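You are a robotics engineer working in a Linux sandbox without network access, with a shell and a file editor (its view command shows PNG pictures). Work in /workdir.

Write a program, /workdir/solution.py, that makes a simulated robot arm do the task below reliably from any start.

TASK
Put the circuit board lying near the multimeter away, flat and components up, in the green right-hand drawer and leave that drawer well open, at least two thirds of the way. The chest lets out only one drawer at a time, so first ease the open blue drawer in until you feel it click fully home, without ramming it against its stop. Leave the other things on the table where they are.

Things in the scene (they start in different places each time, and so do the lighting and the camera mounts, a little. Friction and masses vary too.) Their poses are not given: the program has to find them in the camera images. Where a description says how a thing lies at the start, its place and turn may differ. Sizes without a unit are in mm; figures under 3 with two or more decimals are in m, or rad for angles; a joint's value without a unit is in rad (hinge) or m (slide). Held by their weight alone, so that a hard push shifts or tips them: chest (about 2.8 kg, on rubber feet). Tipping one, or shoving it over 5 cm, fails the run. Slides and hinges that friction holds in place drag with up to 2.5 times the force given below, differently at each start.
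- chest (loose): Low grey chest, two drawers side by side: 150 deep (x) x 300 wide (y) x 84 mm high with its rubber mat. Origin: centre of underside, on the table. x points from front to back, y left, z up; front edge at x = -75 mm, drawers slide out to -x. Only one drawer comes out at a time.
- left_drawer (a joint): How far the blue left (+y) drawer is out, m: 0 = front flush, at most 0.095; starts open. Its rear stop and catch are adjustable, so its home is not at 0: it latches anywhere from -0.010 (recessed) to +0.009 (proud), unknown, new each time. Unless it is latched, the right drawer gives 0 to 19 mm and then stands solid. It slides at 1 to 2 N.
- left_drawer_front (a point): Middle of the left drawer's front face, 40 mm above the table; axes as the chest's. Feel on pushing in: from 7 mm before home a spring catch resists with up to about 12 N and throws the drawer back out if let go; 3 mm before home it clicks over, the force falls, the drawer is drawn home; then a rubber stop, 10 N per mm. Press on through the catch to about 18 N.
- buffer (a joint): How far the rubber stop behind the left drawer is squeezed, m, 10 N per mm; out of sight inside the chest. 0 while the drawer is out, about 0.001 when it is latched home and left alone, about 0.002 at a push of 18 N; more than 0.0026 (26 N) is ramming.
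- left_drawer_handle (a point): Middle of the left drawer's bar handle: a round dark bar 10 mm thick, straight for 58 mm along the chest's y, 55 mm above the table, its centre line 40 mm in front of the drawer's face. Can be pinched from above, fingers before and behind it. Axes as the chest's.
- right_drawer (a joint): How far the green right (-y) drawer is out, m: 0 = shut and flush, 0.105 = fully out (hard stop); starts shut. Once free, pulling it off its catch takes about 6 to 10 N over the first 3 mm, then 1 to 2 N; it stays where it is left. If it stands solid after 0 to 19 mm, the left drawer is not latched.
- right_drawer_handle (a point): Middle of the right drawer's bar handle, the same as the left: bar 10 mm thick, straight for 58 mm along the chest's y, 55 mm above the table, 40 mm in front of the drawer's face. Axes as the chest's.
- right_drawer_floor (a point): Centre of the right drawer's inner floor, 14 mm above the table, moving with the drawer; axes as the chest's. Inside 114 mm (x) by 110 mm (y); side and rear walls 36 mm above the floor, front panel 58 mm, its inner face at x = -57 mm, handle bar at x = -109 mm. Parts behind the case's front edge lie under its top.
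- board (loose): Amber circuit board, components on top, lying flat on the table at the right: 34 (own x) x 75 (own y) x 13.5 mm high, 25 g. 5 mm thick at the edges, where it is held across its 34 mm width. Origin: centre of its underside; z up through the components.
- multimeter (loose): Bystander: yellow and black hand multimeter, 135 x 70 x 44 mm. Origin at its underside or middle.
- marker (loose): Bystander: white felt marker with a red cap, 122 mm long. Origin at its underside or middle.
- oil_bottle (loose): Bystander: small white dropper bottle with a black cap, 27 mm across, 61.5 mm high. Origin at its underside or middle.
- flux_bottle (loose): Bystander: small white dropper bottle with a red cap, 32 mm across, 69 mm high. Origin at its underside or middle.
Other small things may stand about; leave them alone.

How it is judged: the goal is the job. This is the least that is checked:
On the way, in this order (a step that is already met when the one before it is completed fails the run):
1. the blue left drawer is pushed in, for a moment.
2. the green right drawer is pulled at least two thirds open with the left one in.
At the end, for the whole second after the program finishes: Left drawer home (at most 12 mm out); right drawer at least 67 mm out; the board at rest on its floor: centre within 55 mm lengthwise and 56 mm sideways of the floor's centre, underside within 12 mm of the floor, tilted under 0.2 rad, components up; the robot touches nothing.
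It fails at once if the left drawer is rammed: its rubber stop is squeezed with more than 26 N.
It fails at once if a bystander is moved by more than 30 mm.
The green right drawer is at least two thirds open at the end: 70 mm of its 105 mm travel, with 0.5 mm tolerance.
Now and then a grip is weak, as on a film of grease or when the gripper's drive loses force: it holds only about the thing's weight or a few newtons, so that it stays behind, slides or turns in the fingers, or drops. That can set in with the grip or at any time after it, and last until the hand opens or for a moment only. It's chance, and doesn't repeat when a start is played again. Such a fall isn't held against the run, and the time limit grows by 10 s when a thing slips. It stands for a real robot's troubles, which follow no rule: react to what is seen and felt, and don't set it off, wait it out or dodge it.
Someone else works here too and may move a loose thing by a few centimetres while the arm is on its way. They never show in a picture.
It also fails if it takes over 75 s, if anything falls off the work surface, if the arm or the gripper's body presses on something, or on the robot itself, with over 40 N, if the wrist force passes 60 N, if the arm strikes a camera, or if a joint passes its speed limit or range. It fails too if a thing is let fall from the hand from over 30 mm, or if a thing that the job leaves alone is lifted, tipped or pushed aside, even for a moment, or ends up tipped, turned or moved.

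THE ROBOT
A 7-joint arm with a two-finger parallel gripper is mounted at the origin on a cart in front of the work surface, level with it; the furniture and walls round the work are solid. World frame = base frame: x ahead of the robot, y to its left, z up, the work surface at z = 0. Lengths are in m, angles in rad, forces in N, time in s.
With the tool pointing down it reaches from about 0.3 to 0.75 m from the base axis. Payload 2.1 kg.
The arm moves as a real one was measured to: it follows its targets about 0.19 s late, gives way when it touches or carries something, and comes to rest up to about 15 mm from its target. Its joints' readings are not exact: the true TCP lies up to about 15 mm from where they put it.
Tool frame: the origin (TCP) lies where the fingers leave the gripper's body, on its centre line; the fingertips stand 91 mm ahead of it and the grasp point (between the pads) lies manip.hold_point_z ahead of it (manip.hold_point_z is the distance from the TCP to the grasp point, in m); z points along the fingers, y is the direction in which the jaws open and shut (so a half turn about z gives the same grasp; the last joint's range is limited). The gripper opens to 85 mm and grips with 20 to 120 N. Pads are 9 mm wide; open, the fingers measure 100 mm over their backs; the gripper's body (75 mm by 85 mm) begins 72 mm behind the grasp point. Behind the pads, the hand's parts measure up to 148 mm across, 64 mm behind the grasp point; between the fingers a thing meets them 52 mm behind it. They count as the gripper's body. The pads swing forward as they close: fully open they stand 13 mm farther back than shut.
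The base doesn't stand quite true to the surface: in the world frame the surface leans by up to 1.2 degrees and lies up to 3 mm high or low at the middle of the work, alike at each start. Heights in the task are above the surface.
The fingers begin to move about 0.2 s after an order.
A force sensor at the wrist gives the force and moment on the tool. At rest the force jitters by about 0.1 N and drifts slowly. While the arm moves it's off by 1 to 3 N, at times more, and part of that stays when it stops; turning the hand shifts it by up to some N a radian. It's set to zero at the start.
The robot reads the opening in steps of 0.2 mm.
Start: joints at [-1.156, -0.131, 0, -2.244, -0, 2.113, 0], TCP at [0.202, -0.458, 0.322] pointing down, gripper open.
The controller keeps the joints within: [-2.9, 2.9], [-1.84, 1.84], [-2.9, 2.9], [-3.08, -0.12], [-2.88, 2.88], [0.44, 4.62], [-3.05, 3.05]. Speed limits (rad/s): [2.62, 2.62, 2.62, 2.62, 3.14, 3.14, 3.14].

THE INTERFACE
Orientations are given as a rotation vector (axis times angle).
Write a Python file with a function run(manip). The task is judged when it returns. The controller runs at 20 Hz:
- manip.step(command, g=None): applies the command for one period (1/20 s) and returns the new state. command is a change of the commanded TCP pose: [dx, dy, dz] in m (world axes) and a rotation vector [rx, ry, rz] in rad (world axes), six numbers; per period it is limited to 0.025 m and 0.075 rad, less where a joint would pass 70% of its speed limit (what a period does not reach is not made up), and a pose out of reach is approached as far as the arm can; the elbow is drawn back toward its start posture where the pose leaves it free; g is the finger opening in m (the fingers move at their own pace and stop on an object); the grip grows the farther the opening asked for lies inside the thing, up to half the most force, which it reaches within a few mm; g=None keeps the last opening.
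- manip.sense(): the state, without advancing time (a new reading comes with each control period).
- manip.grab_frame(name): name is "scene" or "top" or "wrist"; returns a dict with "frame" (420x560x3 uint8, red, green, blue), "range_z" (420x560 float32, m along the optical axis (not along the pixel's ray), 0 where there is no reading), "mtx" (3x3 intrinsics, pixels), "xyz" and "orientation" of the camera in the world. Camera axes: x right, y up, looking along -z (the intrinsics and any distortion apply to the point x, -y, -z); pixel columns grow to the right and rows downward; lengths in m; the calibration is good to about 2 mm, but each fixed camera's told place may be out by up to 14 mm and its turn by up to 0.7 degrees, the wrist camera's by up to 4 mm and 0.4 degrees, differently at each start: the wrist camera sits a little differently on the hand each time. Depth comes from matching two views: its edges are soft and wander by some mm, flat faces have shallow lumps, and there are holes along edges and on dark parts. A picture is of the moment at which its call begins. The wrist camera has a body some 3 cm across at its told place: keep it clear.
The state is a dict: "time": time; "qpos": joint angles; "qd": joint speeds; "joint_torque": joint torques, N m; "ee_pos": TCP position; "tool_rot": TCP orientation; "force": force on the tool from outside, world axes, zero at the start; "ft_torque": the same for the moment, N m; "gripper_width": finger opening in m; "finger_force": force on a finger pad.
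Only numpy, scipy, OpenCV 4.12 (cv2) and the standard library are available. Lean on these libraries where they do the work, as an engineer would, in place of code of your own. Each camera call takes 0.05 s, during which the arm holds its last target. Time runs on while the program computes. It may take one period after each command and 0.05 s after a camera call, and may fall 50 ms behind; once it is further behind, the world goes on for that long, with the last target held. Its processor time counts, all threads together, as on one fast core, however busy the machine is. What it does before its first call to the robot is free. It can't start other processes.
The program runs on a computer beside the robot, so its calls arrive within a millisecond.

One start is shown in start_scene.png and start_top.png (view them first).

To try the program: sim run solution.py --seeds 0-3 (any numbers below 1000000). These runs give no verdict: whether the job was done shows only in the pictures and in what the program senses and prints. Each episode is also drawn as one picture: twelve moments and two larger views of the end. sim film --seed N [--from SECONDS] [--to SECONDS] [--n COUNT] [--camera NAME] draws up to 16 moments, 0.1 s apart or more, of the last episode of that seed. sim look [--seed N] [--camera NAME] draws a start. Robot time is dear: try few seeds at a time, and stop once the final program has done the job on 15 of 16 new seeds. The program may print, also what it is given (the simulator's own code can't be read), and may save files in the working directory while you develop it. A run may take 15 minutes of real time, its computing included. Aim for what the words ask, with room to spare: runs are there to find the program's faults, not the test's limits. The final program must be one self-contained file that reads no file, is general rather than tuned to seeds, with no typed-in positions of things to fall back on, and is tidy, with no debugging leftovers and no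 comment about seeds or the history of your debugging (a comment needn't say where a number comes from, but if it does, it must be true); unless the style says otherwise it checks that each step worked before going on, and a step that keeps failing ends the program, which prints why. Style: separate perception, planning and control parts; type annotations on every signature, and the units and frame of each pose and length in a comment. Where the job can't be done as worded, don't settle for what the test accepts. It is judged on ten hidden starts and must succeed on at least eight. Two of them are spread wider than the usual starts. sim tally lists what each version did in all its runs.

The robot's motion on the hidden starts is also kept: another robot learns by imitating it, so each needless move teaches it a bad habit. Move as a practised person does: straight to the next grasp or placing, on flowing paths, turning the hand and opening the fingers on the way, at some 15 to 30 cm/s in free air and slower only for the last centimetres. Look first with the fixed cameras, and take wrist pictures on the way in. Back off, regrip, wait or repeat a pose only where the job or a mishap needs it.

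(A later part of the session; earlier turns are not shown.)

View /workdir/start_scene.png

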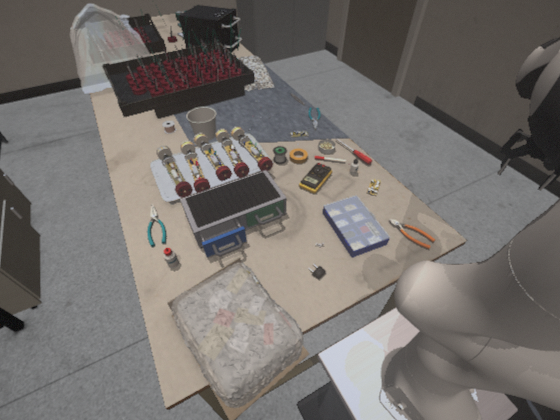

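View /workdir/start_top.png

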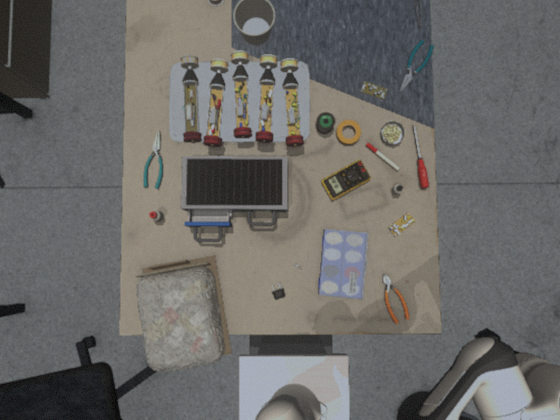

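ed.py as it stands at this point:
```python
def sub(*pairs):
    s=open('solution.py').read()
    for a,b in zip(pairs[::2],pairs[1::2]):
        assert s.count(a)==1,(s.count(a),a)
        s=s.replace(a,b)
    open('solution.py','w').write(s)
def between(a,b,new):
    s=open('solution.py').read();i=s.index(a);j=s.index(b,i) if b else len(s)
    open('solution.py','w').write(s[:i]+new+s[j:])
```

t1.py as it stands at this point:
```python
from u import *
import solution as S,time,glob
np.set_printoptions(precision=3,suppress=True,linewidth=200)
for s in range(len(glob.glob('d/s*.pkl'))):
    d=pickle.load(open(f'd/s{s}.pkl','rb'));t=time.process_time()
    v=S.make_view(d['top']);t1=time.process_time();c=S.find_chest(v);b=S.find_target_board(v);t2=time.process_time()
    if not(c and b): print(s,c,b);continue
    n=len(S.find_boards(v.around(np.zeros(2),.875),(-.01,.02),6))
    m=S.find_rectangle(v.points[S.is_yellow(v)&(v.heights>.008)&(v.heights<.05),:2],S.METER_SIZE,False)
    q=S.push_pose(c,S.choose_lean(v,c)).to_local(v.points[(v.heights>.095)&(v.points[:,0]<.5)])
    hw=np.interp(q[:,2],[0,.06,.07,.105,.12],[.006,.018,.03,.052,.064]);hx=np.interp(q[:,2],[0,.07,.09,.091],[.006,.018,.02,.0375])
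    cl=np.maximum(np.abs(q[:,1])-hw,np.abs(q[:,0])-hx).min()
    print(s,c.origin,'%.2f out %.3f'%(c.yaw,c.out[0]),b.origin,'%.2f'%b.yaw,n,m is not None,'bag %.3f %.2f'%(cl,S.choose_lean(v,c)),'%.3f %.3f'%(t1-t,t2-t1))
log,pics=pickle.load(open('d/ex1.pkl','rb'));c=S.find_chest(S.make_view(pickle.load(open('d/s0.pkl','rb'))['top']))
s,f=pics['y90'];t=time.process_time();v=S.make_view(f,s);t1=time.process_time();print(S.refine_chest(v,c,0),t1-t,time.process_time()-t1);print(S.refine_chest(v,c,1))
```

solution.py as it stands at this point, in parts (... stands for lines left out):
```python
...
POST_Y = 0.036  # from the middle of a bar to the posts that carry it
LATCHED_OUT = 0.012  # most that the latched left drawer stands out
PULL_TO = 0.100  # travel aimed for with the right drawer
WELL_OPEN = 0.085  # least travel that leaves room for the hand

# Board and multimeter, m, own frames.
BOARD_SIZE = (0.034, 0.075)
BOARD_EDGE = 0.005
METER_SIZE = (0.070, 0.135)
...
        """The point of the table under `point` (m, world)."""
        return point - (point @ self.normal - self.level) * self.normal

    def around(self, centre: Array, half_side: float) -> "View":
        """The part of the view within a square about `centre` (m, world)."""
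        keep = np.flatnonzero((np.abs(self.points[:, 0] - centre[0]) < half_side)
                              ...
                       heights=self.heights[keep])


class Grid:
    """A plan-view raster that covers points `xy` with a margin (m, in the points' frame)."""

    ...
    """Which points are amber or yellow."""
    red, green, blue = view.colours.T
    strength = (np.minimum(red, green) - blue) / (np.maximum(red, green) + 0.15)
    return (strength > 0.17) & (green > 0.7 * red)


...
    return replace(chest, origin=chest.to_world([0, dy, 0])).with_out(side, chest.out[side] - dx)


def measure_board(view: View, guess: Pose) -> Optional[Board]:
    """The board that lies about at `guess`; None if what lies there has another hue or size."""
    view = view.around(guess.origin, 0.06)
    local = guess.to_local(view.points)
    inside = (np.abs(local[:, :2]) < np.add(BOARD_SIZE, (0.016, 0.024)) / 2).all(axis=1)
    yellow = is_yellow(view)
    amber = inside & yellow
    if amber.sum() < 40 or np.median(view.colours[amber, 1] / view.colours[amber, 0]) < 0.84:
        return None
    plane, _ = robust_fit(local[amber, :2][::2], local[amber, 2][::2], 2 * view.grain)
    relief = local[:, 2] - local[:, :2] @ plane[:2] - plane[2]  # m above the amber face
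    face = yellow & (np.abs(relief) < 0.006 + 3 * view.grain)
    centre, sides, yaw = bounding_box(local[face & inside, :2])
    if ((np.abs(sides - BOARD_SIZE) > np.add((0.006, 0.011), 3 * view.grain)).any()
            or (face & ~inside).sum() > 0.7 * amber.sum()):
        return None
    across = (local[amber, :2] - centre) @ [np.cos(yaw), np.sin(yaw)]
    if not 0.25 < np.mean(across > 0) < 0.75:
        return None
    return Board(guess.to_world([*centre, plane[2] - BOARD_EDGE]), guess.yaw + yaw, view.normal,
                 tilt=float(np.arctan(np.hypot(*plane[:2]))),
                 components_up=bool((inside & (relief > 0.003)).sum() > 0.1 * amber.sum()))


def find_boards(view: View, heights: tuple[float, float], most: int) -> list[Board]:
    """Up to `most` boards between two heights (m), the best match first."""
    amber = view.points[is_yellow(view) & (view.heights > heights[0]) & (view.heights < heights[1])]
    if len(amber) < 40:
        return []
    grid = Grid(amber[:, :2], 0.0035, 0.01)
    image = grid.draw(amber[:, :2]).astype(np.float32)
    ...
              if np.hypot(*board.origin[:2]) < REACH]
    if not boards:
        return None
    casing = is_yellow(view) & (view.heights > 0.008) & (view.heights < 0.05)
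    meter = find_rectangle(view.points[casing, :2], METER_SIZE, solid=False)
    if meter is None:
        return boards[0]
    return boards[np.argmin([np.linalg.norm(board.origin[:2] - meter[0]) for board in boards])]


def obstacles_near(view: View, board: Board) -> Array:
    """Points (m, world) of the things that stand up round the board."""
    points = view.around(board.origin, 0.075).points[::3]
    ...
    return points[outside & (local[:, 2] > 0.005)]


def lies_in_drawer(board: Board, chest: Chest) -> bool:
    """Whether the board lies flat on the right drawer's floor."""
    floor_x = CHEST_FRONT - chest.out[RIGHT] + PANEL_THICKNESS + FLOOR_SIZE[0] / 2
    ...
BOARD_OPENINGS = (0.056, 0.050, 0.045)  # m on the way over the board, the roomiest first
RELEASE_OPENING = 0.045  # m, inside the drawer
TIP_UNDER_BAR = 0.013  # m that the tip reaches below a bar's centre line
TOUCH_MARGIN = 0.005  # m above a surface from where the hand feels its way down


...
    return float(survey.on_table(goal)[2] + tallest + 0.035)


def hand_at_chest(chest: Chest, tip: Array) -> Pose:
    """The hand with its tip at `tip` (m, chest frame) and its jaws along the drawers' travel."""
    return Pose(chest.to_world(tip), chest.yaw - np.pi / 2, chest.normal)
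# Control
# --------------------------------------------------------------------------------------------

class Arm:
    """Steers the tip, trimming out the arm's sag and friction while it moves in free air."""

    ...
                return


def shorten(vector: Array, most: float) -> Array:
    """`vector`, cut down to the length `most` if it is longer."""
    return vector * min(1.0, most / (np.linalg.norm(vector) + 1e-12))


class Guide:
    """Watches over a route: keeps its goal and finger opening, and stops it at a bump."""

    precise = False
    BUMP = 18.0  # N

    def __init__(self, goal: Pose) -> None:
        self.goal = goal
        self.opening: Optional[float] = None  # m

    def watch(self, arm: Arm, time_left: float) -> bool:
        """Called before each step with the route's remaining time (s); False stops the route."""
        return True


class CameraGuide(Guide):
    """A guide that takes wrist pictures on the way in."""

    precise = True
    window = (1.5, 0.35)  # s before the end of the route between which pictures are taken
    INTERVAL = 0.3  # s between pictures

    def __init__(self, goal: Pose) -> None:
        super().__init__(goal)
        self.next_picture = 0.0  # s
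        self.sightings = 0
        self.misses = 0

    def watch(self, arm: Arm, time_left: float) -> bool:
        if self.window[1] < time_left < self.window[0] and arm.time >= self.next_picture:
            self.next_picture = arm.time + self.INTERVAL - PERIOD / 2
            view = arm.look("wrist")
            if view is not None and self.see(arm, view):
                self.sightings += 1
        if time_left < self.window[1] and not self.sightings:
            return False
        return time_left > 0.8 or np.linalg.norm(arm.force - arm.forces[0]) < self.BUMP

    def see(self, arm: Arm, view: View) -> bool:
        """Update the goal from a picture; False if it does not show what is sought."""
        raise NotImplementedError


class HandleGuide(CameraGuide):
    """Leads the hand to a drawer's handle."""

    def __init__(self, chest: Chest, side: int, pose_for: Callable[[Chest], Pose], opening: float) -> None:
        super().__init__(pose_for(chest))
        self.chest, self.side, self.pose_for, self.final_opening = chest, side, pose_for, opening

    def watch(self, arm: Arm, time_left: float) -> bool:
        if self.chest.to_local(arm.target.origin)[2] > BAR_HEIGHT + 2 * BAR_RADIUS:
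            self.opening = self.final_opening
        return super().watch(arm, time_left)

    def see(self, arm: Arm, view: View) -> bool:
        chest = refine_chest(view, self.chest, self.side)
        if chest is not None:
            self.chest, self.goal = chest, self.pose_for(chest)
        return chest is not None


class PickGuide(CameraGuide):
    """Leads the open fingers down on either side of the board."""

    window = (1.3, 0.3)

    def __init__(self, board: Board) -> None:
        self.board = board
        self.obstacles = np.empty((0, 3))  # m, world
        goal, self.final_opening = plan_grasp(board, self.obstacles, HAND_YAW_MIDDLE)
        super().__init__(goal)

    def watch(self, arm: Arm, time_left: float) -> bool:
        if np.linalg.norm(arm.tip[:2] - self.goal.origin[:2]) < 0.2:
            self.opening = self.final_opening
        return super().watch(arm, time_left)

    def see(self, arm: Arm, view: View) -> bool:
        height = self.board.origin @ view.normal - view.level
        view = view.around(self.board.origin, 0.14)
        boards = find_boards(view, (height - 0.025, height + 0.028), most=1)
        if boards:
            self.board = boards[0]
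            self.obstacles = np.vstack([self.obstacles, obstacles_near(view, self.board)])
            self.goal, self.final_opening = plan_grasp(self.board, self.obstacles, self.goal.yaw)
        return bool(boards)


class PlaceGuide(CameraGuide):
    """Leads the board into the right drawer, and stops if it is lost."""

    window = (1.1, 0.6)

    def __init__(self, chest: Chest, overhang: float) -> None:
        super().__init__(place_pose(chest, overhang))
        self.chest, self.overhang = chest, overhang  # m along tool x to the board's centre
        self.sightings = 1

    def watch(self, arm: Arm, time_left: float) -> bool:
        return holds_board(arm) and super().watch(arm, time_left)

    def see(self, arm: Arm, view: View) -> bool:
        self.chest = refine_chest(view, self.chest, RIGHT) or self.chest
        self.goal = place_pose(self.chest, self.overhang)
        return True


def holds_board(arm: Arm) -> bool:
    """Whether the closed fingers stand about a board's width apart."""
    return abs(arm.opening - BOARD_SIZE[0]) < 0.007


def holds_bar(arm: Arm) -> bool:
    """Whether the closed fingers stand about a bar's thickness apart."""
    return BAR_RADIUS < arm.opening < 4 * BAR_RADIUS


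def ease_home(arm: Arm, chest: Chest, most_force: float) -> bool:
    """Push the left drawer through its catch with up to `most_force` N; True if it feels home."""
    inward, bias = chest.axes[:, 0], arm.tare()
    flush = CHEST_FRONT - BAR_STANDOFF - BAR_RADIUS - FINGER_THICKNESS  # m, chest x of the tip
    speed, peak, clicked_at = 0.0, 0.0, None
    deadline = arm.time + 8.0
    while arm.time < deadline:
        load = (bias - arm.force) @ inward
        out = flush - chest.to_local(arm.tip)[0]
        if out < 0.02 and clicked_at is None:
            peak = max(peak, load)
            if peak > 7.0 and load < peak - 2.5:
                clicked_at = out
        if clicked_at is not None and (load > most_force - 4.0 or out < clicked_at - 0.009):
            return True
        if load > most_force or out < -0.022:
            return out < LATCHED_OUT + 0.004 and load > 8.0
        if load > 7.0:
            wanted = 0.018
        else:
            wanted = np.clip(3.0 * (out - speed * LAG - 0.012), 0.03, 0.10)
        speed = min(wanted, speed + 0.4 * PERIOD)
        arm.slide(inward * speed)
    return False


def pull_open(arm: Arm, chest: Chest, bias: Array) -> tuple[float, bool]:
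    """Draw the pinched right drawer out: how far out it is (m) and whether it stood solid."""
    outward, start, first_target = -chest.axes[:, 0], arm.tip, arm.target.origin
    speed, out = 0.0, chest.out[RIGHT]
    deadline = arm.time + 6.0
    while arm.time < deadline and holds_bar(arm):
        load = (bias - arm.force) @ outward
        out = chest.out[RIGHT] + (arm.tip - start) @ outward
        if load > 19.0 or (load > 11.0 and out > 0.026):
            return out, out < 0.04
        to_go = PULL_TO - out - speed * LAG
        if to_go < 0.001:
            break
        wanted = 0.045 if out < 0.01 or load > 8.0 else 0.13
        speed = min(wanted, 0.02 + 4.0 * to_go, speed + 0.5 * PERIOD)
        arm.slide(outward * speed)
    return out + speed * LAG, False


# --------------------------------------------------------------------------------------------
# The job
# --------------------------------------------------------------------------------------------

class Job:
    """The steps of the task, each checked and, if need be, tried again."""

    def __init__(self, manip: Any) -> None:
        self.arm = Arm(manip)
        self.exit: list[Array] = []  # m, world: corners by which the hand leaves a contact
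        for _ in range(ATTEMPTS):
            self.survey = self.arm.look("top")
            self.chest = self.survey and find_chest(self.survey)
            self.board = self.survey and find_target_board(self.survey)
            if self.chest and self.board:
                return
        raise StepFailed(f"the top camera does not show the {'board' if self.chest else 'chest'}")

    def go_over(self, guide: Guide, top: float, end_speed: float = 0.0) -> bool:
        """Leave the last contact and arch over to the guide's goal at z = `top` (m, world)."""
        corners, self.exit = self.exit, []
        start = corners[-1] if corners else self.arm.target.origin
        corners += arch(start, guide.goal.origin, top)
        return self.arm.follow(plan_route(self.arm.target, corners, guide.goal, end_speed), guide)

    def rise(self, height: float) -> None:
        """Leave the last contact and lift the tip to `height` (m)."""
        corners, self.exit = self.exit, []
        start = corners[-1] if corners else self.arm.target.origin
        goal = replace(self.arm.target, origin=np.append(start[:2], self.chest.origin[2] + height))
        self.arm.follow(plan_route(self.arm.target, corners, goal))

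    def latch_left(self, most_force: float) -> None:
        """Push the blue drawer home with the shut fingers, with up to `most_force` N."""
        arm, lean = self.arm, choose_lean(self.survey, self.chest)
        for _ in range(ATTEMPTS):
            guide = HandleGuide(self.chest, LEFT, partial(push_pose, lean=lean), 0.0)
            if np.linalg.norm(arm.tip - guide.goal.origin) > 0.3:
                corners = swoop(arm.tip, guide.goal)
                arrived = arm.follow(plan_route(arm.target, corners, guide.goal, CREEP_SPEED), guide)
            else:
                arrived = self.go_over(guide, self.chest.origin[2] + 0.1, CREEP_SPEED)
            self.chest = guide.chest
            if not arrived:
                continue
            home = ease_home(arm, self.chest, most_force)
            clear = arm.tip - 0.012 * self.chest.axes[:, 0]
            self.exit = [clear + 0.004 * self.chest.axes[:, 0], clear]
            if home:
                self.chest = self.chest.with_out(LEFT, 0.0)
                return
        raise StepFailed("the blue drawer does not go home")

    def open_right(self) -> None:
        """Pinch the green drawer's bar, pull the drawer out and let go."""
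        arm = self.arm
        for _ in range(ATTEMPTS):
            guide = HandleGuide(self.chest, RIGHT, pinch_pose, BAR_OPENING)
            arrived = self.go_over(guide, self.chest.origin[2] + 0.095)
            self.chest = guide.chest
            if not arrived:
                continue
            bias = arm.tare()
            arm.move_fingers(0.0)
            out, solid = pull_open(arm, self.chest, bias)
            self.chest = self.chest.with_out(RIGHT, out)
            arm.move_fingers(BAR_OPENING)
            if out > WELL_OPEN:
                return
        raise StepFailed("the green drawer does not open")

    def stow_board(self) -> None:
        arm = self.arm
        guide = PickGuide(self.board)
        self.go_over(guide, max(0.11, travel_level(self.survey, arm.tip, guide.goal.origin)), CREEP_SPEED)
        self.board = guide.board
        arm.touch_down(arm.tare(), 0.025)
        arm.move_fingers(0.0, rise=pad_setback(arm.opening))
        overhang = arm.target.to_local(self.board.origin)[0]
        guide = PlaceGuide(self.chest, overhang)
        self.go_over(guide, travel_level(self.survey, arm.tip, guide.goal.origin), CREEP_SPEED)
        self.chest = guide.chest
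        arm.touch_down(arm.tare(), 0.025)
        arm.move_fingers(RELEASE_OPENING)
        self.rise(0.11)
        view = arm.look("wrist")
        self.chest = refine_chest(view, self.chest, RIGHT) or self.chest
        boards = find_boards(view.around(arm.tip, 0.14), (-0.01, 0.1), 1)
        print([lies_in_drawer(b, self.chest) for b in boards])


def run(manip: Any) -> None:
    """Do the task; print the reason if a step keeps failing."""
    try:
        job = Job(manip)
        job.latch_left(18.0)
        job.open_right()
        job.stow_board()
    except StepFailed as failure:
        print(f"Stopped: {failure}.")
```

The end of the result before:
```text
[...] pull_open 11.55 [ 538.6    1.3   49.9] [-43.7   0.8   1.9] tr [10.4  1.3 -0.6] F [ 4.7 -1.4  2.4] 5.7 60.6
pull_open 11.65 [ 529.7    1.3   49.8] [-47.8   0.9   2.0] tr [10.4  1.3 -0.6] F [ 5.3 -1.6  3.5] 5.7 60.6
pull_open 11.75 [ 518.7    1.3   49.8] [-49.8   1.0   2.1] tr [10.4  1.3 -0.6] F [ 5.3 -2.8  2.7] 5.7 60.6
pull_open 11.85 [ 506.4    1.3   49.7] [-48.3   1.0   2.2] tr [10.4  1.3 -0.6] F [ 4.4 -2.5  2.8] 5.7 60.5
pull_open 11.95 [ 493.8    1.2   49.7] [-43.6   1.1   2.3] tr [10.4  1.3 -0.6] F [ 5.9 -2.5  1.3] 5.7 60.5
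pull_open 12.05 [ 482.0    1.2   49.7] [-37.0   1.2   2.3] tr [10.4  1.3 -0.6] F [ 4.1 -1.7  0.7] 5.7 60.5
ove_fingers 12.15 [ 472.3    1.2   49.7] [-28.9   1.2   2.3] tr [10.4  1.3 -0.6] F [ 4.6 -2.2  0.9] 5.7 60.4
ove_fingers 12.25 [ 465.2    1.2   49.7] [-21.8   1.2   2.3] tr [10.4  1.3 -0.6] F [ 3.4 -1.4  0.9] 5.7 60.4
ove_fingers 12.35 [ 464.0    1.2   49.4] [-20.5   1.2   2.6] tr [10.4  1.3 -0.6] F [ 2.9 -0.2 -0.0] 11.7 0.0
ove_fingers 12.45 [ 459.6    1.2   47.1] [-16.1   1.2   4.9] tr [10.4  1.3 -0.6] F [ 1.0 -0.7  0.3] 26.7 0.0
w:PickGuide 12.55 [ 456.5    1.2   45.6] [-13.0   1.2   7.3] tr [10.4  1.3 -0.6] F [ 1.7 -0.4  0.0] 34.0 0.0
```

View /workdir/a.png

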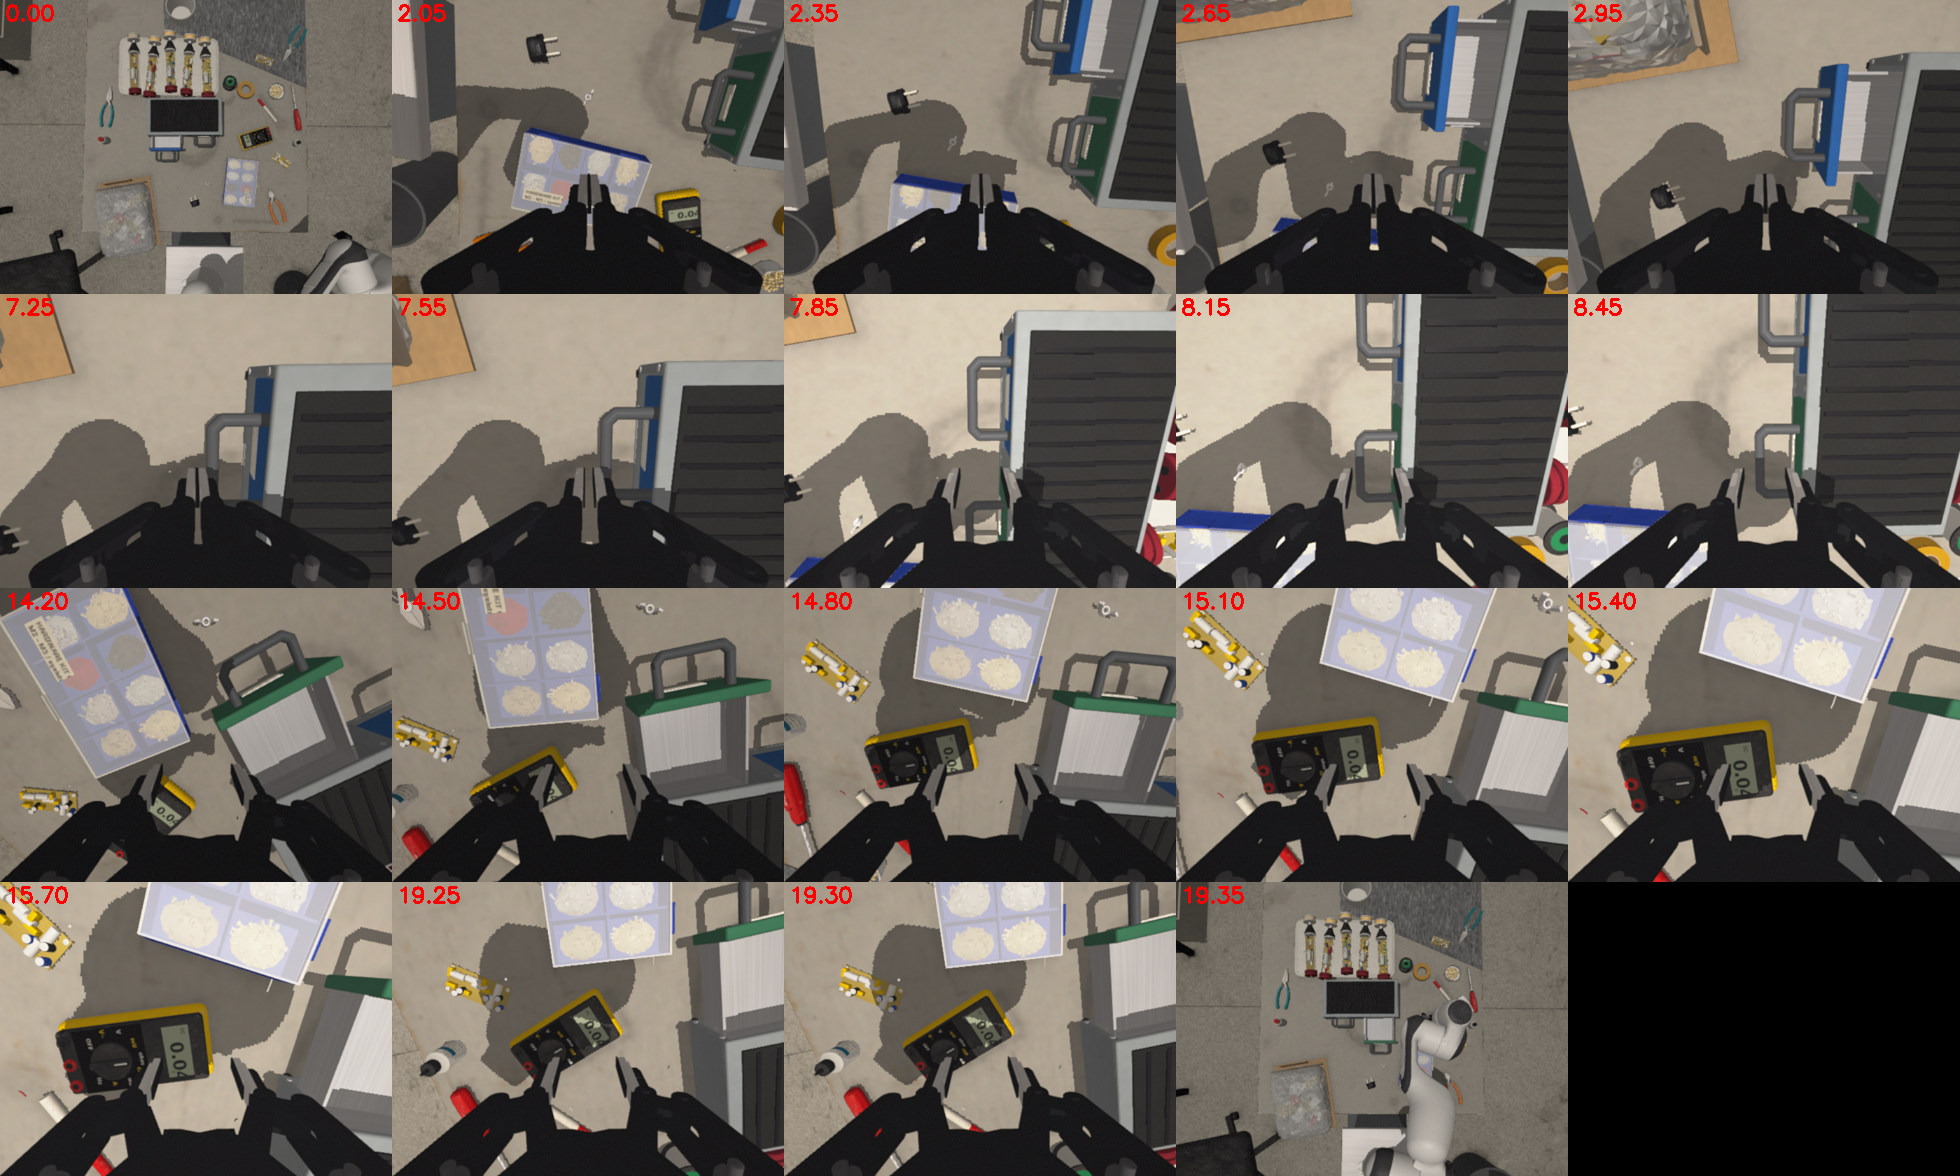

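```bash
cd /workdir; python3 - <<'E'
from ed import *
sub('(strength > 0.17) & (green > 0.7 * red)','(strength > 0.17) & (green > 0.7 * red) & (red > 0.3)')
between('def measure_board','def find_boards','''def measure_board(view: View, guess: Pose) -> Optional[Board]:
    """The board that lies about at `guess`; None if what lies there does not look like it."""
    view = view.around(guess.origin, 0.06)
    local = guess.to_local(view.points)
    inside = (np.abs(local[:, :2]) < np.add(BOARD_SIZE, (0.016, 0.024)) / 2).all(axis=1)
    red, green, _ = view.colours.T
    yellow = is_yellow(view)
    amber = inside & yellow
    if amber.sum() < 40 or np.median(green[amber] / red[amber]) < 0.84:  # too little, or orange
        return None
    sample = local[amber][::1 + amber.sum() // 600]
    plane, flat = robust_fit(sample[:, :2], sample[:, 2], 2 * view.grain)
    relief = local[:, 2] - local[:, :2] @ plane[:2] - plane[2]  # m above the amber face
    face = yellow & (np.abs(relief) < 0.006 + 3 * view.grain)
    centre, sides, yaw = bounding_box(local[face & inside, :2])
    own = (local[:, :2] - centre) @ upright(UP, yaw).as_matrix()[:2, :2]  # m, board x and y
    body = (np.abs(own) < sides / 2).all(axis=1)
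    sized = (np.abs(sides - BOARD_SIZE) < np.add((0.006, 0.011), 3 * view.grain)).all()
    alone = (face & ~inside).sum() < 0.7 * amber.sum()
    even = 0.25 < np.mean(own[amber, 0] > 0) < 0.75 and flat.mean() > 0.35
    bright = (body & (red < 0.4 * np.median(red[amber]))).sum() < 0.22 * body.sum()
    if not (sized and alone and even and bright):
        return None
    return Board(guess.to_world([*centre, plane[2] - BOARD_EDGE]), guess.yaw + yaw, view.normal,
                 tilt=float(np.arctan(np.hypot(*plane[:2]))),
                 components_up=bool(np.mean(relief[body] > 0.0025) > 0.05))


''')
sub('''    return boards[np.argmin([np.linalg.norm(board.origin[:2] - meter[0]) for board in boards])]
''','''    meter_frame = Pose(np.append(meter[0], 0.0), meter[1], UP)
    offsets = np.abs(meter_frame.to_local(np.array([board.origin for board in boards]))[:, :2])
    gaps = np.linalg.norm(np.maximum(offsets - np.divide(METER_SIZE, 2), 0.0), axis=1)
    gaps[gaps < 0.005] = np.inf  # the multimeter's own casing
    return boards[gaps.argmin()] if np.isfinite(gaps.min()) else None
''','(view.heights > 0.008) & (view.heights < 0.05)','(view.heights > 0.012) & (view.heights < 0.05)')
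between('    def around(self','class Grid','''    def select(self, mask: Array) -> "View":
        """The part of the view where `mask` is true."""
        keep = np.flatnonzero(mask)
        return replace(self, points=self.points.take(keep, 0), colours=self.colours.take(keep, 0),
                       heights=self.heights[keep])

    def around(self, centre: Array, half_side: float) -> "View":
        """The part of the view within a square about `centre` (m, world)."""
        return self.select((np.abs(self.points[:, 0] - centre[0]) < half_side)
                           & (np.abs(self.points[:, 1] - centre[1]) < half_side))


''')
between('class Arm:',None,'''def shorten(vector: Array, most: float) -> Array:
    """`vector`, cut down to the length `most` if it is longer."""
    return vector * min(1.0, most / (np.linalg.norm(vector) + 1e-12))


class Arm:
    """Steers the tip, trimming out the arm's sag and friction while it moves in free air."""

    POINT_DOWN = Rotation.from_rotvec([np.pi, 0.0, 0.0])

    def __init__(self, manip: Any) -> None:
        self.manip = manip
        self.state = manip.sense()
        self.sent_position = np.array(self.state["ee_pos"])  # m, world: the commanded TCP
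        self.sent_rotation = self.rotation
        self.target = Pose(self.tip, self.yaw, UP)
        self.trim = np.zeros(3)  # m, world, added to the target
        self.trim_turn = np.zeros(3)  # rad, world, likewise
        self.error = np.zeros(3)  # m, world: the weighted tracking error last put into the trim
        self.trail = [np.array([self.time, *self.target.origin, self.target.yaw])]
        self.forces = [self.force]

    @property
    def time(self) -> float:
        """Time of the last reading (s)."""
        return self.state["time"]

    @property
    def rotation(self) -> Rotation:
        """Measured tool axes in the world."""
        return Rotation.from_rotvec(self.state["tool_rot"])

    @property
    def yaw(self) -> float:
        """Measured yaw of the tool (rad), unwrapped about the middle of its range."""
        x, y, _ = self.rotation.apply([1.0, 0.0, 0.0])
        return HAND_YAW_MIDDLE + (np.arctan2(y, x) - HAND_YAW_MIDDLE + np.pi) % (2 * np.pi) - np.pi

    @property
    def tip(self) -> Array:
        """Measured tip (m, world)."""
        return self.state["ee_pos"] + self.rotation.apply(UP * TIP_Z)

    @property
    def force(self) -> Array:
        """Wrist force with its bias (N, world)."""
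        return np.array(self.state["force"])

    @property
    def opening(self) -> float:
        """Measured finger opening (m)."""
        return self.state["gripper_width"]

    def holds(self, width: float) -> bool:
        """Whether the closed fingers stand on a thing `width` m thick; they flex by some mm."""
        return -0.008 < self.opening - width < 0.008

    def tare(self) -> Array:
        """The bias of the wrist force (N, world), provided the hand has just been in free air."""
        return np.median(self.forces, axis=0)

    def look(self, camera: str) -> Optional[View]:
        """Take a picture."""
        state = self.manip.sense() if camera == "wrist" else None
        return make_view(self.manip.grab_frame(camera), state)

    def step(self, target: Pose, opening: Optional[float] = None) -> None:
        """Command a hand pose, and a finger opening (m), for one period."""
        self.target = target
        sample = np.array([self.manip.sense()["time"] + PERIOD, *target.origin, target.yaw])
        self.trail = [*self.trail[-10:], sample]
        rotation = (Rotation.from_rotvec(self.trim_turn) * upright(target.normal, target.yaw)
                    * self.POINT_DOWN)
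        position = target.origin + self.trim - rotation.apply(UP * TIP_Z)
        move = shorten(position - self.sent_position, 0.024)
        turn = shorten((rotation * self.sent_rotation.inv()).as_rotvec(), 0.072)
        self.sent_position = self.sent_position + move
        self.sent_rotation = Rotation.from_rotvec(turn) * self.sent_rotation
        self.state = self.manip.step(np.concatenate([move, turn]), opening)
        self.forces = [*self.forces[-5:], self.force]

    def slide(self, velocity: Array, opening: Optional[float] = None) -> None:
        """Move the target at `velocity` (m/s, world) for one period."""
        self.step(replace(self.target, origin=self.target.origin + velocity * PERIOD), opening)

    def drop_trim(self, direction: Array) -> None:
        """Fold the trim along a unit vector (world) into the target: friction is about to turn."""
        part = (self.trim @ direction) * direction
        self.trim = self.trim - part
        self.target = replace(self.target, origin=self.target.origin + part)

    def update_trim(self) -> None:
        """One step of PI control on the error against the target of LAG ago."""
        trail = np.array(self.trail)
        due = np.array([np.interp(self.time - LAG, trail[:, 0], column) for column in trail.T[1:]])
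        pace = (trail[-1, 1:] - due) / LAG  # m/s and rad/s
        calm = 1 / (1 + (np.linalg.norm(pace[:3]) / 0.15) ** 2 + (pace[3] / 0.5) ** 2)
        error = 0.5 * (self.error + calm * (due[:3] - self.tip))
        self.trim = shorten(self.trim + 4.0 * PERIOD * error + 0.5 * (error - self.error), 0.025)
        self.error = error
        twist = upright(self.target.normal, due[3]) * self.POINT_DOWN * self.rotation.inv()
        self.trim_turn = shorten(self.trim_turn + 1.5 * calm * PERIOD * twist.as_rotvec(), 0.03)

    def follow(self, route: Route, guide: "Guide") -> bool:
        """Run along a route, bending it to the guide's latest goal. False if the guide stops it."""
        shift, drift = np.zeros(4), np.zeros(4)  # the bend so far (m, world, and rad), its rate
        clock, pace, end = 0.0, 1.0, route.times[-1]
        deadline = self.time + end + 2.5
        self.error = np.zeros(3)
        while clock < end:
            if not guide.watch(self, end - clock):
                return False
            elapsed = min(self.manip.sense()["time"] - self.time + PERIOD, 2 * PERIOD)
            owed = np.append(guide.goal.origin - route.goal.origin,
                             guide.goal.yaw - route.goal.yaw) - shift
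            wanted = np.append(shorten(6 * owed[:3], 0.15), shorten(6 * owed[3:], TURN_SPEED))
            drift += 0.7 * (wanted - drift)
            shift += drift * PERIOD
            # The hand enters the last centimetres only through a funnel about the goal.
            astray = np.linalg.norm(owed[:2] + self.error[:2]) + 0.03 * abs(owed[3])
            distance = np.linalg.norm(route.at(clock).origin - route.goal.origin)
            held_back = (guide.precise and self.time < deadline and clock > end - 1.0
                         and astray > 0.005 + 0.06 * distance + 0.8 * max(distance - 0.05, 0.0))
            pace = float(np.clip(pace + (-0.35 if held_back else 0.25), 0.0, 1.0))
            clock += pace * elapsed
            pose = route.at(clock)
            normal = pose.normal + guide.goal.normal - route.goal.normal
            normal = self.target.normal + 0.4 * (normal - self.target.normal)
            self.step(Pose(pose.origin + shift[:3], pose.yaw + shift[3], normal), guide.opening)
            if clock > 0.65:  # by now the hand has left its last contact
                self.update_trim()
        return True

    def touch_down(self) -> bool:
        """Creep down from TOUCH_MARGIN above a surface until it is felt; False if it is not."""
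        bias, start = self.tare(), self.target.origin[2]
        # An early touch is pressed a little harder, which levels a board that hangs askew.
        while self.force[2] - bias[2] < (2.0 if self.tip[2] < start + 0.002 else 8.0):
            if self.target.origin[2] < start - 0.03:
                return False
            self.slide(-CREEP_SPEED * self.target.normal)
        self.step(replace(self.target, origin=np.append(self.target.origin[:2], self.tip[2])))
        return bool(self.tip[2] < start + 0.004)

    def move_fingers(self, opening: float, shift: Array) -> None:
        """Order an opening (m), move the hand by `shift` (m, world) and wait for the fingers."""
        for count in range(30):
            before = self.opening
            self.slide(shift * (count < 5) / (5 * PERIOD), opening)
            stopped = count > 5 and abs(self.opening - before) < 0.001
            if count >= 4 and (stopped or abs(self.opening - opening) < 0.008):
                return


class Guide:
    """Keeps a route's goal and finger opening while the arm follows it."""

    precise = False

    def __init__(self, goal: Pose, opening: Optional[float] = None) -> None:
        self.goal = goal
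        self.opening = opening  # m

    def watch(self, arm: Arm, time_left: float) -> bool:
        """Called before each step with the route's remaining time (s); False stops the route."""
        return True


class CameraGuide(Guide):
    """Takes wrist pictures on the way in; stops at a bump, or if the goal is not to be seen."""

    precise = True
    window = (1.15, 0.35)  # s before the end of the route between which pictures are taken
    INTERVAL = 0.25  # s between pictures
    COMMIT = 0.55  # s before the end by which the goal must have been seen
    BUMP = 10.0  # N

    def __init__(self, goal: Pose) -> None:
        super().__init__(goal)
        self.next_picture = 0.0  # s
        self.seen = False

    def watch(self, arm: Arm, time_left: float) -> bool:
        if self.window[1] < time_left < self.window[0] and arm.time >= self.next_picture:
            self.next_picture = arm.time + self.INTERVAL - PERIOD / 2
            view = arm.look("wrist")
            if view is not None:
                self.see(arm, view)
        bumped = np.linalg.norm(arm.force - arm.forces[0]) > self.BUMP
        return time_left > self.COMMIT or (self.seen and not bumped)

    def see(self, arm: Arm, view: View) -> None:
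        """Update `goal` and `seen` from a picture."""
        raise NotImplementedError


class HandleGuide(CameraGuide):
    """Leads the hand to a drawer's handle, with the fingers `opening` m apart."""

    def __init__(self, chest: Chest, side: int, pose_for: Callable[[Chest], Pose],
                 opening: float) -> None:
        super().__init__(pose_for(chest))
        self.chest, self.side, self.pose_for, self.final_opening = chest, side, pose_for, opening

    def watch(self, arm: Arm, time_left: float) -> bool:
        if self.chest.to_local(arm.target.origin)[2] > BAR_HEIGHT + 0.02:
            self.opening = self.final_opening
        return super().watch(arm, time_left)

    def see(self, arm: Arm, view: View) -> None:
        chest = refine_chest(view, self.chest, self.side)
        if chest is not None:
            self.chest, self.goal, self.seen = chest, self.pose_for(chest), True


class PickGuide(CameraGuide):
    """Leads the open fingers down on either side of the board."""

    window = (1.25, 0.2)

    def __init__(self, board: Board) -> None:
        self.board = board
        self.obstacles = np.empty((0, 3))  # m, world
        self.misses = 0
        goal, self.final_opening = plan_grasp(board, self.obstacles, HAND_YAW_MIDDLE)
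        super().__init__(goal)

    def watch(self, arm: Arm, time_left: float) -> bool:
        if time_left < self.window[0]:
            self.opening = self.final_opening
        return super().watch(arm, time_left)

    def see(self, arm: Arm, view: View) -> None:
        height = self.board.origin @ view.normal - view.level
        view = view.around(self.board.origin, 0.14)
        boards = find_boards(view, (height - 0.03, max(height, 0.0) + 0.026), most=1)
        self.misses = 0 if boards else self.misses + 1
        self.seen = bool(boards) or (self.seen and self.misses < 2)
        if boards:
            self.board = boards[0]
            nearby = view.around(self.board.origin, 0.075).points[::3]
            self.obstacles = obstacles_among(np.vstack([self.obstacles, nearby]), self.board)
            self.goal, self.final_opening = plan_grasp(self.board, self.obstacles, self.goal.yaw)


class PlaceGuide(CameraGuide):
    """Leads the board into the right drawer, and stops if it is lost."""

    window = (1.25, 0.55)

    def __init__(self, chest: Chest, overhang: float) -> None:
        super().__init__(place_pose(chest, overhang))
        self.chest = chest
        self.overhang = overhang  # m along tool x from the tip to the board's centre
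        self.seen = True

    def watch(self, arm: Arm, time_left: float) -> bool:
        return arm.holds(BOARD_SIZE[0]) and super().watch(arm, time_left)

    def see(self, arm: Arm, view: View) -> None:
        offsets = view.points - arm.tip.astype(np.float32)
        in_hand = np.einsum("ij,ij->i", offsets, offsets) < 0.06 ** 2
        board = measure_board(view.select(in_hand), Pose(arm.tip, arm.yaw + np.pi / 2, view.normal))
        if board is not None:
            self.overhang = arm.rotation.inv().apply(board.origin - arm.tip)[0]
        across = offsets @ arm.rotation.apply([0.0, 1.0, 0.0]).astype(np.float32)
        beyond = view.select(~in_hand | (np.abs(across) > BOARD_SIZE[0] / 2 + 0.006))
        self.chest = refine_chest(beyond, self.chest, RIGHT) or self.chest
        self.goal = place_pose(self.chest, self.overhang)


def ease_home(arm: Arm, chest: Chest, most_force: float) -> bool:
    """Push the left drawer through its catch with up to `most_force` N; True if it feels home."""
    inward, bias = chest.axes[:, 0], arm.tare()
    flush = CHEST_FRONT - BAR_STANDOFF - BAR_RADIUS - FINGER_THICKNESS  # m, chest x of the tip
    speed, peak, clicked_at = 0.0, 0.0, None
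    deadline = arm.time + 8.0
    while arm.time < deadline:
        load = (bias - arm.force) @ inward
        out = flush - chest.to_local(arm.tip + TIP_UNDER_BAR * arm.target.normal)[0]
        if out < 0.022 and clicked_at is None:
            peak = max(peak, load)
            if peak > 7.0 and load < peak - 2.5:
                clicked_at = out
        # After the click, a lighter press is enough to feel the drawer stand on its stop.
        if clicked_at is not None and (load > most_force - 4.0 or out < clicked_at - 0.010):
            return True
        if load > most_force or out < -0.022:
            return bool(out < LATCHED_OUT + 0.004 and load > 8.0)
        wanted = 0.02 if load > 7.0 else np.clip(3.0 * (out - speed * LAG - 0.010), 0.03, 0.10)
        speed = min(wanted, speed + 0.4 * PERIOD)
        arm.slide(inward * speed)
    return False


def pull_open(arm: Arm, chest: Chest, bias: Array) -> tuple[float, bool]:
    """Draw the pinched right drawer out, with the wrist force tared by `bias` (N, world).

    Returns how far out it comes to rest (m) and whether the interlock held it.
    """
    outward, start = -chest.axes[:, 0], arm.tip
    speed, out = 0.0, chest.out[RIGHT]
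    free_at = out  # m of travel at which it last ran lightly
    deadline = arm.time + 6.0
    while arm.time < deadline and arm.holds(2 * BAR_RADIUS):
        load = (bias - arm.force) @ outward
        out = chest.out[RIGHT] + (arm.tip - start) @ outward
        if load < 10.0:
            free_at = out
        if load > 17.5 or out > free_at + 0.007 or (load > 10.0 and out > WELL_OPEN):
            return out, bool(out < 0.04)
        to_go = PULL_TO - out - speed * LAG
        if to_go < 0.001:
            return out + speed * LAG, False
        wanted = 0.05 if out < 0.004 or load > 8.0 else 0.14
        speed = min(wanted, 0.015 + 3.0 * to_go, speed + 0.5 * PERIOD)
        arm.slide(outward * speed)
    return out, False


# --------------------------------------------------------------------------------------------
# The job
# --------------------------------------------------------------------------------------------

class Job:
    """The steps of the task, each checked and, if need be, tried again."""

    def __init__(self, manip: Any) -> None:
        self.arm = Arm(manip)
        self.way_out: list[Array] = []  # m, world: corners by which the hand leaves a contact
        for _ in range(ATTEMPTS):
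            self.survey = self.arm.look("top")
            self.chest = self.survey and find_chest(self.survey)
            self.board = self.survey and find_target_board(self.survey)
            if self.chest and self.board:
                return
        raise StepFailed(f"the top camera does not show the {'board' if self.chest else 'chest'}")

    def go_over(self, guide: Guide, top: float, end_speed: float) -> bool:
        """Arch over to the guide's goal at world z `top` (m), arriving at `end_speed` (m/s)."""
        corners, self.way_out = self.way_out, []
        corners += arch(corners[-1] if corners else self.arm.target.origin, guide.goal.origin, top)
        return self.arm.follow(plan_route(self.arm.target, corners, guide.goal, end_speed), guide)

    def hover(self, over: Array, height: float, opening: Optional[float] = None) -> None:
        """Rise to `height` (m) above the point `over` (m, world), the fingers `opening` m apart."""
        start, z = self.arm.target, self.chest.origin[2] + height
        guide = Guide(replace(start, origin=np.append(over[:2], z)), opening)
        corner = np.append(start.origin[:2], 0.8 * z + 0.2 * start.origin[2])
        self.arm.follow(plan_route(start, [corner], guide.goal), guide)

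    def find_chest_again(self) -> None:
        """Back away upward and look for a chest that is not where it was."""
        self.hover(self.chest.to_world([CHEST_FRONT - 0.07, -0.1, 0.0]), 0.22)
        view = self.arm.look("wrist")
        for side in (LEFT, RIGHT):
            self.chest = (view and refine_chest(view, self.chest, side)) or self.chest

    def latch_left(self, most_force: float) -> None:
        """Push the blue drawer home with the shut fingers, with up to `most_force` N."""
        arm, lean = self.arm, choose_lean(self.survey, self.chest)
        for _ in range(ATTEMPTS):
            guide = HandleGuide(self.chest, LEFT, partial(push_pose, lean=lean), 0.0)
            if np.linalg.norm(arm.tip - guide.goal.origin) > 0.35:
                route = plan_route(arm.target, swoop(guide.goal), guide.goal, CREEP_SPEED)
                arrived = arm.follow(route, guide)
            else:
                arrived = self.go_over(guide, self.chest.origin[2] + OVER_HANDLES, CREEP_SPEED)
            self.chest = guide.chest
            if not arrived:
                self.find_chest_again()
                continue
            home = ease_home(arm, self.chest, most_force)
            inward = self.chest.axes[:, 0]
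            arm.drop_trim(inward)
            self.way_out = [arm.tip - 0.008 * inward, arm.tip - 0.011 * inward]
            if home:
                self.chest = self.chest.with_out(LEFT, 0.0)
                return
        raise StepFailed("the blue drawer does not go home")

    def open_right(self) -> None:
        """Pinch the green drawer's bar, pull the drawer out and let go."""
        arm, locked = self.arm, False
        for _ in range(ATTEMPTS):
            if locked:
                self.latch_left(FIRM_PUSH)
            guide = HandleGuide(self.chest, RIGHT, pinch_pose, BAR_OPENING)
            arrived = self.go_over(guide, self.chest.origin[2] + OVER_HANDLES, 0.0)
            self.chest = guide.chest
            if not arrived:
                locked = False
                self.find_chest_again()
                continue
            bias, inward = arm.tare(), self.chest.axes[:, 0]
            arm.move_fingers(0.0, np.zeros(3))
            shut = arm.tip + self.chest.out[RIGHT] * inward  # m, world: the tip at no travel
            out, locked = pull_open(arm, self.chest, bias)
            out = 0.0 if locked else out
            self.chest = self.chest.with_out(RIGHT, out)
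            arm.drop_trim(inward)
            slack = ((shut - arm.target.origin) @ inward - out) * inward
            if locked:  # shut it again, so that the blue drawer can go home
                back = Guide(replace(arm.target, origin=arm.target.origin + slack + 0.01 * inward))
                arm.follow(plan_route(arm.target, [], back.goal), back)
                slack = -0.01 * inward
            arm.move_fingers(BAR_OPENING, slack)
            if out > WELL_OPEN:
                return
        raise StepFailed("the green drawer stays locked" if locked else "the green drawer does not open")

    def pick(self) -> bool:
        """Set the fingers down beside the board and close them; True if they hold it."""
        arm, guide = self.arm, PickGuide(self.board)
        top = travel_level(self.survey, self.chest, arm.tip, guide.goal.origin)
        arrived = self.go_over(guide, max(top, self.board.origin[2] + VIEW_HEIGHT), CREEP_SPEED)
        self.board = guide.board
        if not (arrived and arm.touch_down()):
            return False
        arm.move_fingers(0.0, UP * pad_setback(arm.opening))
        return arm.holds(BOARD_SIZE[0])

    def place(self) -> None:
        """Carry the board to the drawer and release it on the floor, unless it is lost first."""
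        arm = self.arm
        guide = PlaceGuide(self.chest, arm.target.to_local(self.board.origin)[0])
        for _ in range(ATTEMPTS):
            top = travel_level(self.survey, self.chest, arm.tip, guide.goal.origin)
            down = self.go_over(guide, top, CREEP_SPEED) and arm.touch_down()
            self.chest = guide.chest
            if down:
                arm.move_fingers(RELEASE_OPENING, np.zeros(3))
            if down or not arm.holds(BOARD_SIZE[0]):
                return
        raise StepFailed("the board does not come down on the drawer's floor")

    def find_board_again(self) -> None:
        """Rise and look for the board under the hand, then farther round, with every camera."""
        arm, last = self.arm, self.arm.tip
        blind_side = arm.target.axes[:, 0]
        for height, aside, cameras in ((VIEW_HEIGHT, 0.0, ("wrist",)),
                                       (0.20, 0.09, ("wrist", "top", "scene")),
                                       (0.28, 0.18, ("wrist", "top", "scene"))):
            self.hover(last + aside * blind_side, height, max(RELEASE_OPENING, arm.opening))
            for camera in cameras:
                view = arm.look(camera)
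                boards = view and find_boards(view.around(last, 0.18), (-0.01, 0.11), most=1)
                if boards and np.hypot(*boards[0].origin[:2]) < REACH:
                    self.board = boards[0]
                    if camera == "wrist":
                        self.chest = refine_chest(view, self.chest, RIGHT) or self.chest
                    return
        raise StepFailed("the board is nowhere to be seen")

    def stow_board(self) -> None:
        """Move the board until it is seen to lie flat in the green drawer."""
        for _ in range(ATTEMPTS + 1):
            if self.pick():
                self.place()
            self.find_board_again()
            if not self.board.components_up:
                raise StepFailed("the board has fallen on its components and cannot be turned over")
            if lies_in_drawer(self.board, self.chest):
                return
        raise StepFailed("the board could not be brought into the drawer")


def run(manip: Any) -> None:
    """Do the task; print the reason if a step keeps failing."""
    try:
        job = Job(manip)
        job.latch_left(PUSH)
        job.open_right()
        job.stow_board()
        if job.chest.out[RIGHT] < LEAST_OPEN:
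            job.open_right()
            job.hover(job.arm.tip, OVER_HANDLES)
        print("Done: the board lies in the open green drawer.")
    except StepFailed as failure:
        print(f"Stopped: {failure}.")
''')
between('def obstacles_near','def lies_in','''def obstacles_among(points: Array, board: Board) -> Array:
    """Those of the points (m, world) that belong to things standing round the board."""
    local = board.to_local(points)
    outside = (np.abs(local[:, :2]) > np.add(BOARD_SIZE, 0.012) / 2).any(axis=1)
    return points[outside & (local[:, 2] > 0.005)]


''')
between('def swoop','def hand_at_chest','''def swoop(goal: Pose) -> list[Array]:
    """Corners (m, world) of a path that glides down on `goal` with the wrist camera leading."""
    return [goal.to_world(corner) for corner in ([0.16, 0, 0.12], [0, 0, 0.085], [0, 0, 0.01])]


def travel_level(survey: View, chest: Chest, start: Array, goal: Array) -> float:
    """World z (m) at which the tip, board and all, clears what stands between two points."""
    offsets, line = survey.points[::3, :2] - start[:2], (goal - start)[:2]
    share = np.clip(offsets @ line / (line @ line + 1e-9), 0, 1)
    corridor = np.linalg.norm(offsets - share[:, None] * line, axis=1) < 0.05
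    tallest = survey.heights[::3][corridor].max(initial=0.0)
    return float(chest.origin[2] + max(tallest + 0.03, OVER_HANDLES))


''')
sub('''TOUCH_MARGIN = 0.005''','''OVER_HANDLES = 0.098  # m, height of the tip when it passes over bars and drawer fronts
VIEW_HEIGHT = 0.11  # m, height of the tip from which the wrist camera sees the board well
TOUCH_MARGIN = 0.005''','''room for the hand
''','''room for the hand
LEAST_OPEN = 0.076  # least travel to leave it at: two thirds, and a margin for the camera
PUSH, FIRM_PUSH = 18.0, 20.5  # N, most on the left drawer: at first, and if it did not latch
''')
E
python3 t1.py | cut -c1-110 | head -24
```

```text
0 [0.691 0.085 0.001] -0.00 out 0.065 [ 0.512 -0.319  0.005] 2.51 1 True bag 0.060 0.00 0.013 0.048
1 [ 0.609  0.111 -0.002] 0.11 out 0.069 [ 0.429 -0.307 -0.003] 2.88 1 True bag 0.070 0.00 0.009 0.056
2 [0.643 0.136 0.011] -0.10 out 0.058 [ 0.468 -0.294  0.011] 2.21 1 True bag 0.022 0.10 0.009 0.054
3 [0.643 0.139 0.001] 0.03 out 0.077 [ 0.52  -0.364  0.005] 0.23 1 True bag 0.019 0.30 0.009 0.085
4 [ 0.652  0.182 -0.01 ] -0.01 out 0.051 [ 0.536 -0.346 -0.009] 4.66 1 True bag 0.038 0.00 0.008 0.037
5 [ 0.688  0.155 -0.007] -0.07 out 0.056 [ 0.39  -0.363 -0.003] 4.49 1 True bag 0.062 0.00 0.007 0.036
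6 [0.636 0.175 0.006] -0.03 out 0.074 [ 0.654 -0.159  0.006] 5.47 1 False bag 0.012 0.30 0.012 0.043
7 [0.646 0.191 0.003] -0.07 out 0.080 [ 0.427 -0.38   0.001] 0.90 1 True bag 0.009 0.30 0.010 0.050
8 [0.645 0.069 0.01 ] 0.06 out 0.052 [ 0.588 -0.348  0.008] 6.04 1 True bag 0.080 0.00 0.010 0.036
9 [0.661 0.153 0.005] -0.04 out 0.055 [ 0.605 -0.234  0.009] 1.13 1 True bag 0.021 0.05 0.009 0.035
10 [ 0.636  0.117 -0.   ] 0.02 out 0.073 [ 0.609 -0.155 -0.011] 3.24 2 True bag 0.034 0.00 0.007 0.034
11 [0.635 0.165 0.001] -0.11 out 0.085 [ 0.455 -0.331  0.003] 0.19 1 True bag 0.021 0.25 0.009 0.049
12 [ 0.642  0.214 -0.004] -0.08 out 0.084 [ 0.554 -0.279 -0.007] 5.87 1 True bag 0.005 0.30 0.008 0.037
13 [0.697 0.171 0.005] -0.06 out 0.084 [ 0.512 -0.276  0.002] 1.06 1 True bag 0.031 0.00 0.009 0.034
14 [0.644 0.141 0.009] -0.11 out 0.077 [ 0.524 -0.265  0.012] 2.34 1 True bag 0.020 0.15 0.008 0.047
15 [0.683 0.163 0.012] -0.11 out 0.072 [ 0.515 -0.318  0.012] 0.26 1 True bag 0.048 0.00 0.008 0.037
16 [0.646 0.144 0.004] -0.04 out 0.050 [ 0.464 -0.34   0.012] 6.03 1 True bag 0.031 0.00 0.009 0.036
17 [0.651 0.103 0.003] 0.04 out 0.068 [ 0.462 -0.38   0.007] 1.93 1 True bag 0.052 0.00 0.008 0.050
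18 [ 0.65   0.206 -0.014] -0.10 out 0.067 [ 0.474 -0.335 -0.016] 3.41 1 True bag 0.023 0.15 0.007 0.047
19 [ 0.645  0.14  -0.002] -0.10 out 0.059 [ 0.589 -0.188 -0.003] 0.94 1 True bag 0.022 0.05 0.008 0.036
20 [0.627 0.069 0.014] 0.01 out 0.075 [ 0.526 -0.343  0.017] 4.52 1 True bag 0.058 0.00 0.009 0.049
21 [0.638 0.103 0.012] -0.07 out 0.080 [ 0.552 -0.291  0.008] 4.66 1 True bag 0.035 0.00 0.008 0.030
22 [0.664 0.165 0.005] 0.02 out 0.050 [ 0.473 -0.37   0.004] 0.58 1 True bag 0.038 0.00 0.008 0.036
23 [0.681 0.127 0.001] -0.11 out 0.076 [ 0.486 -0.301  0.004] 3.45 1 True bag 0.034 0.00 0.008 0.052
```

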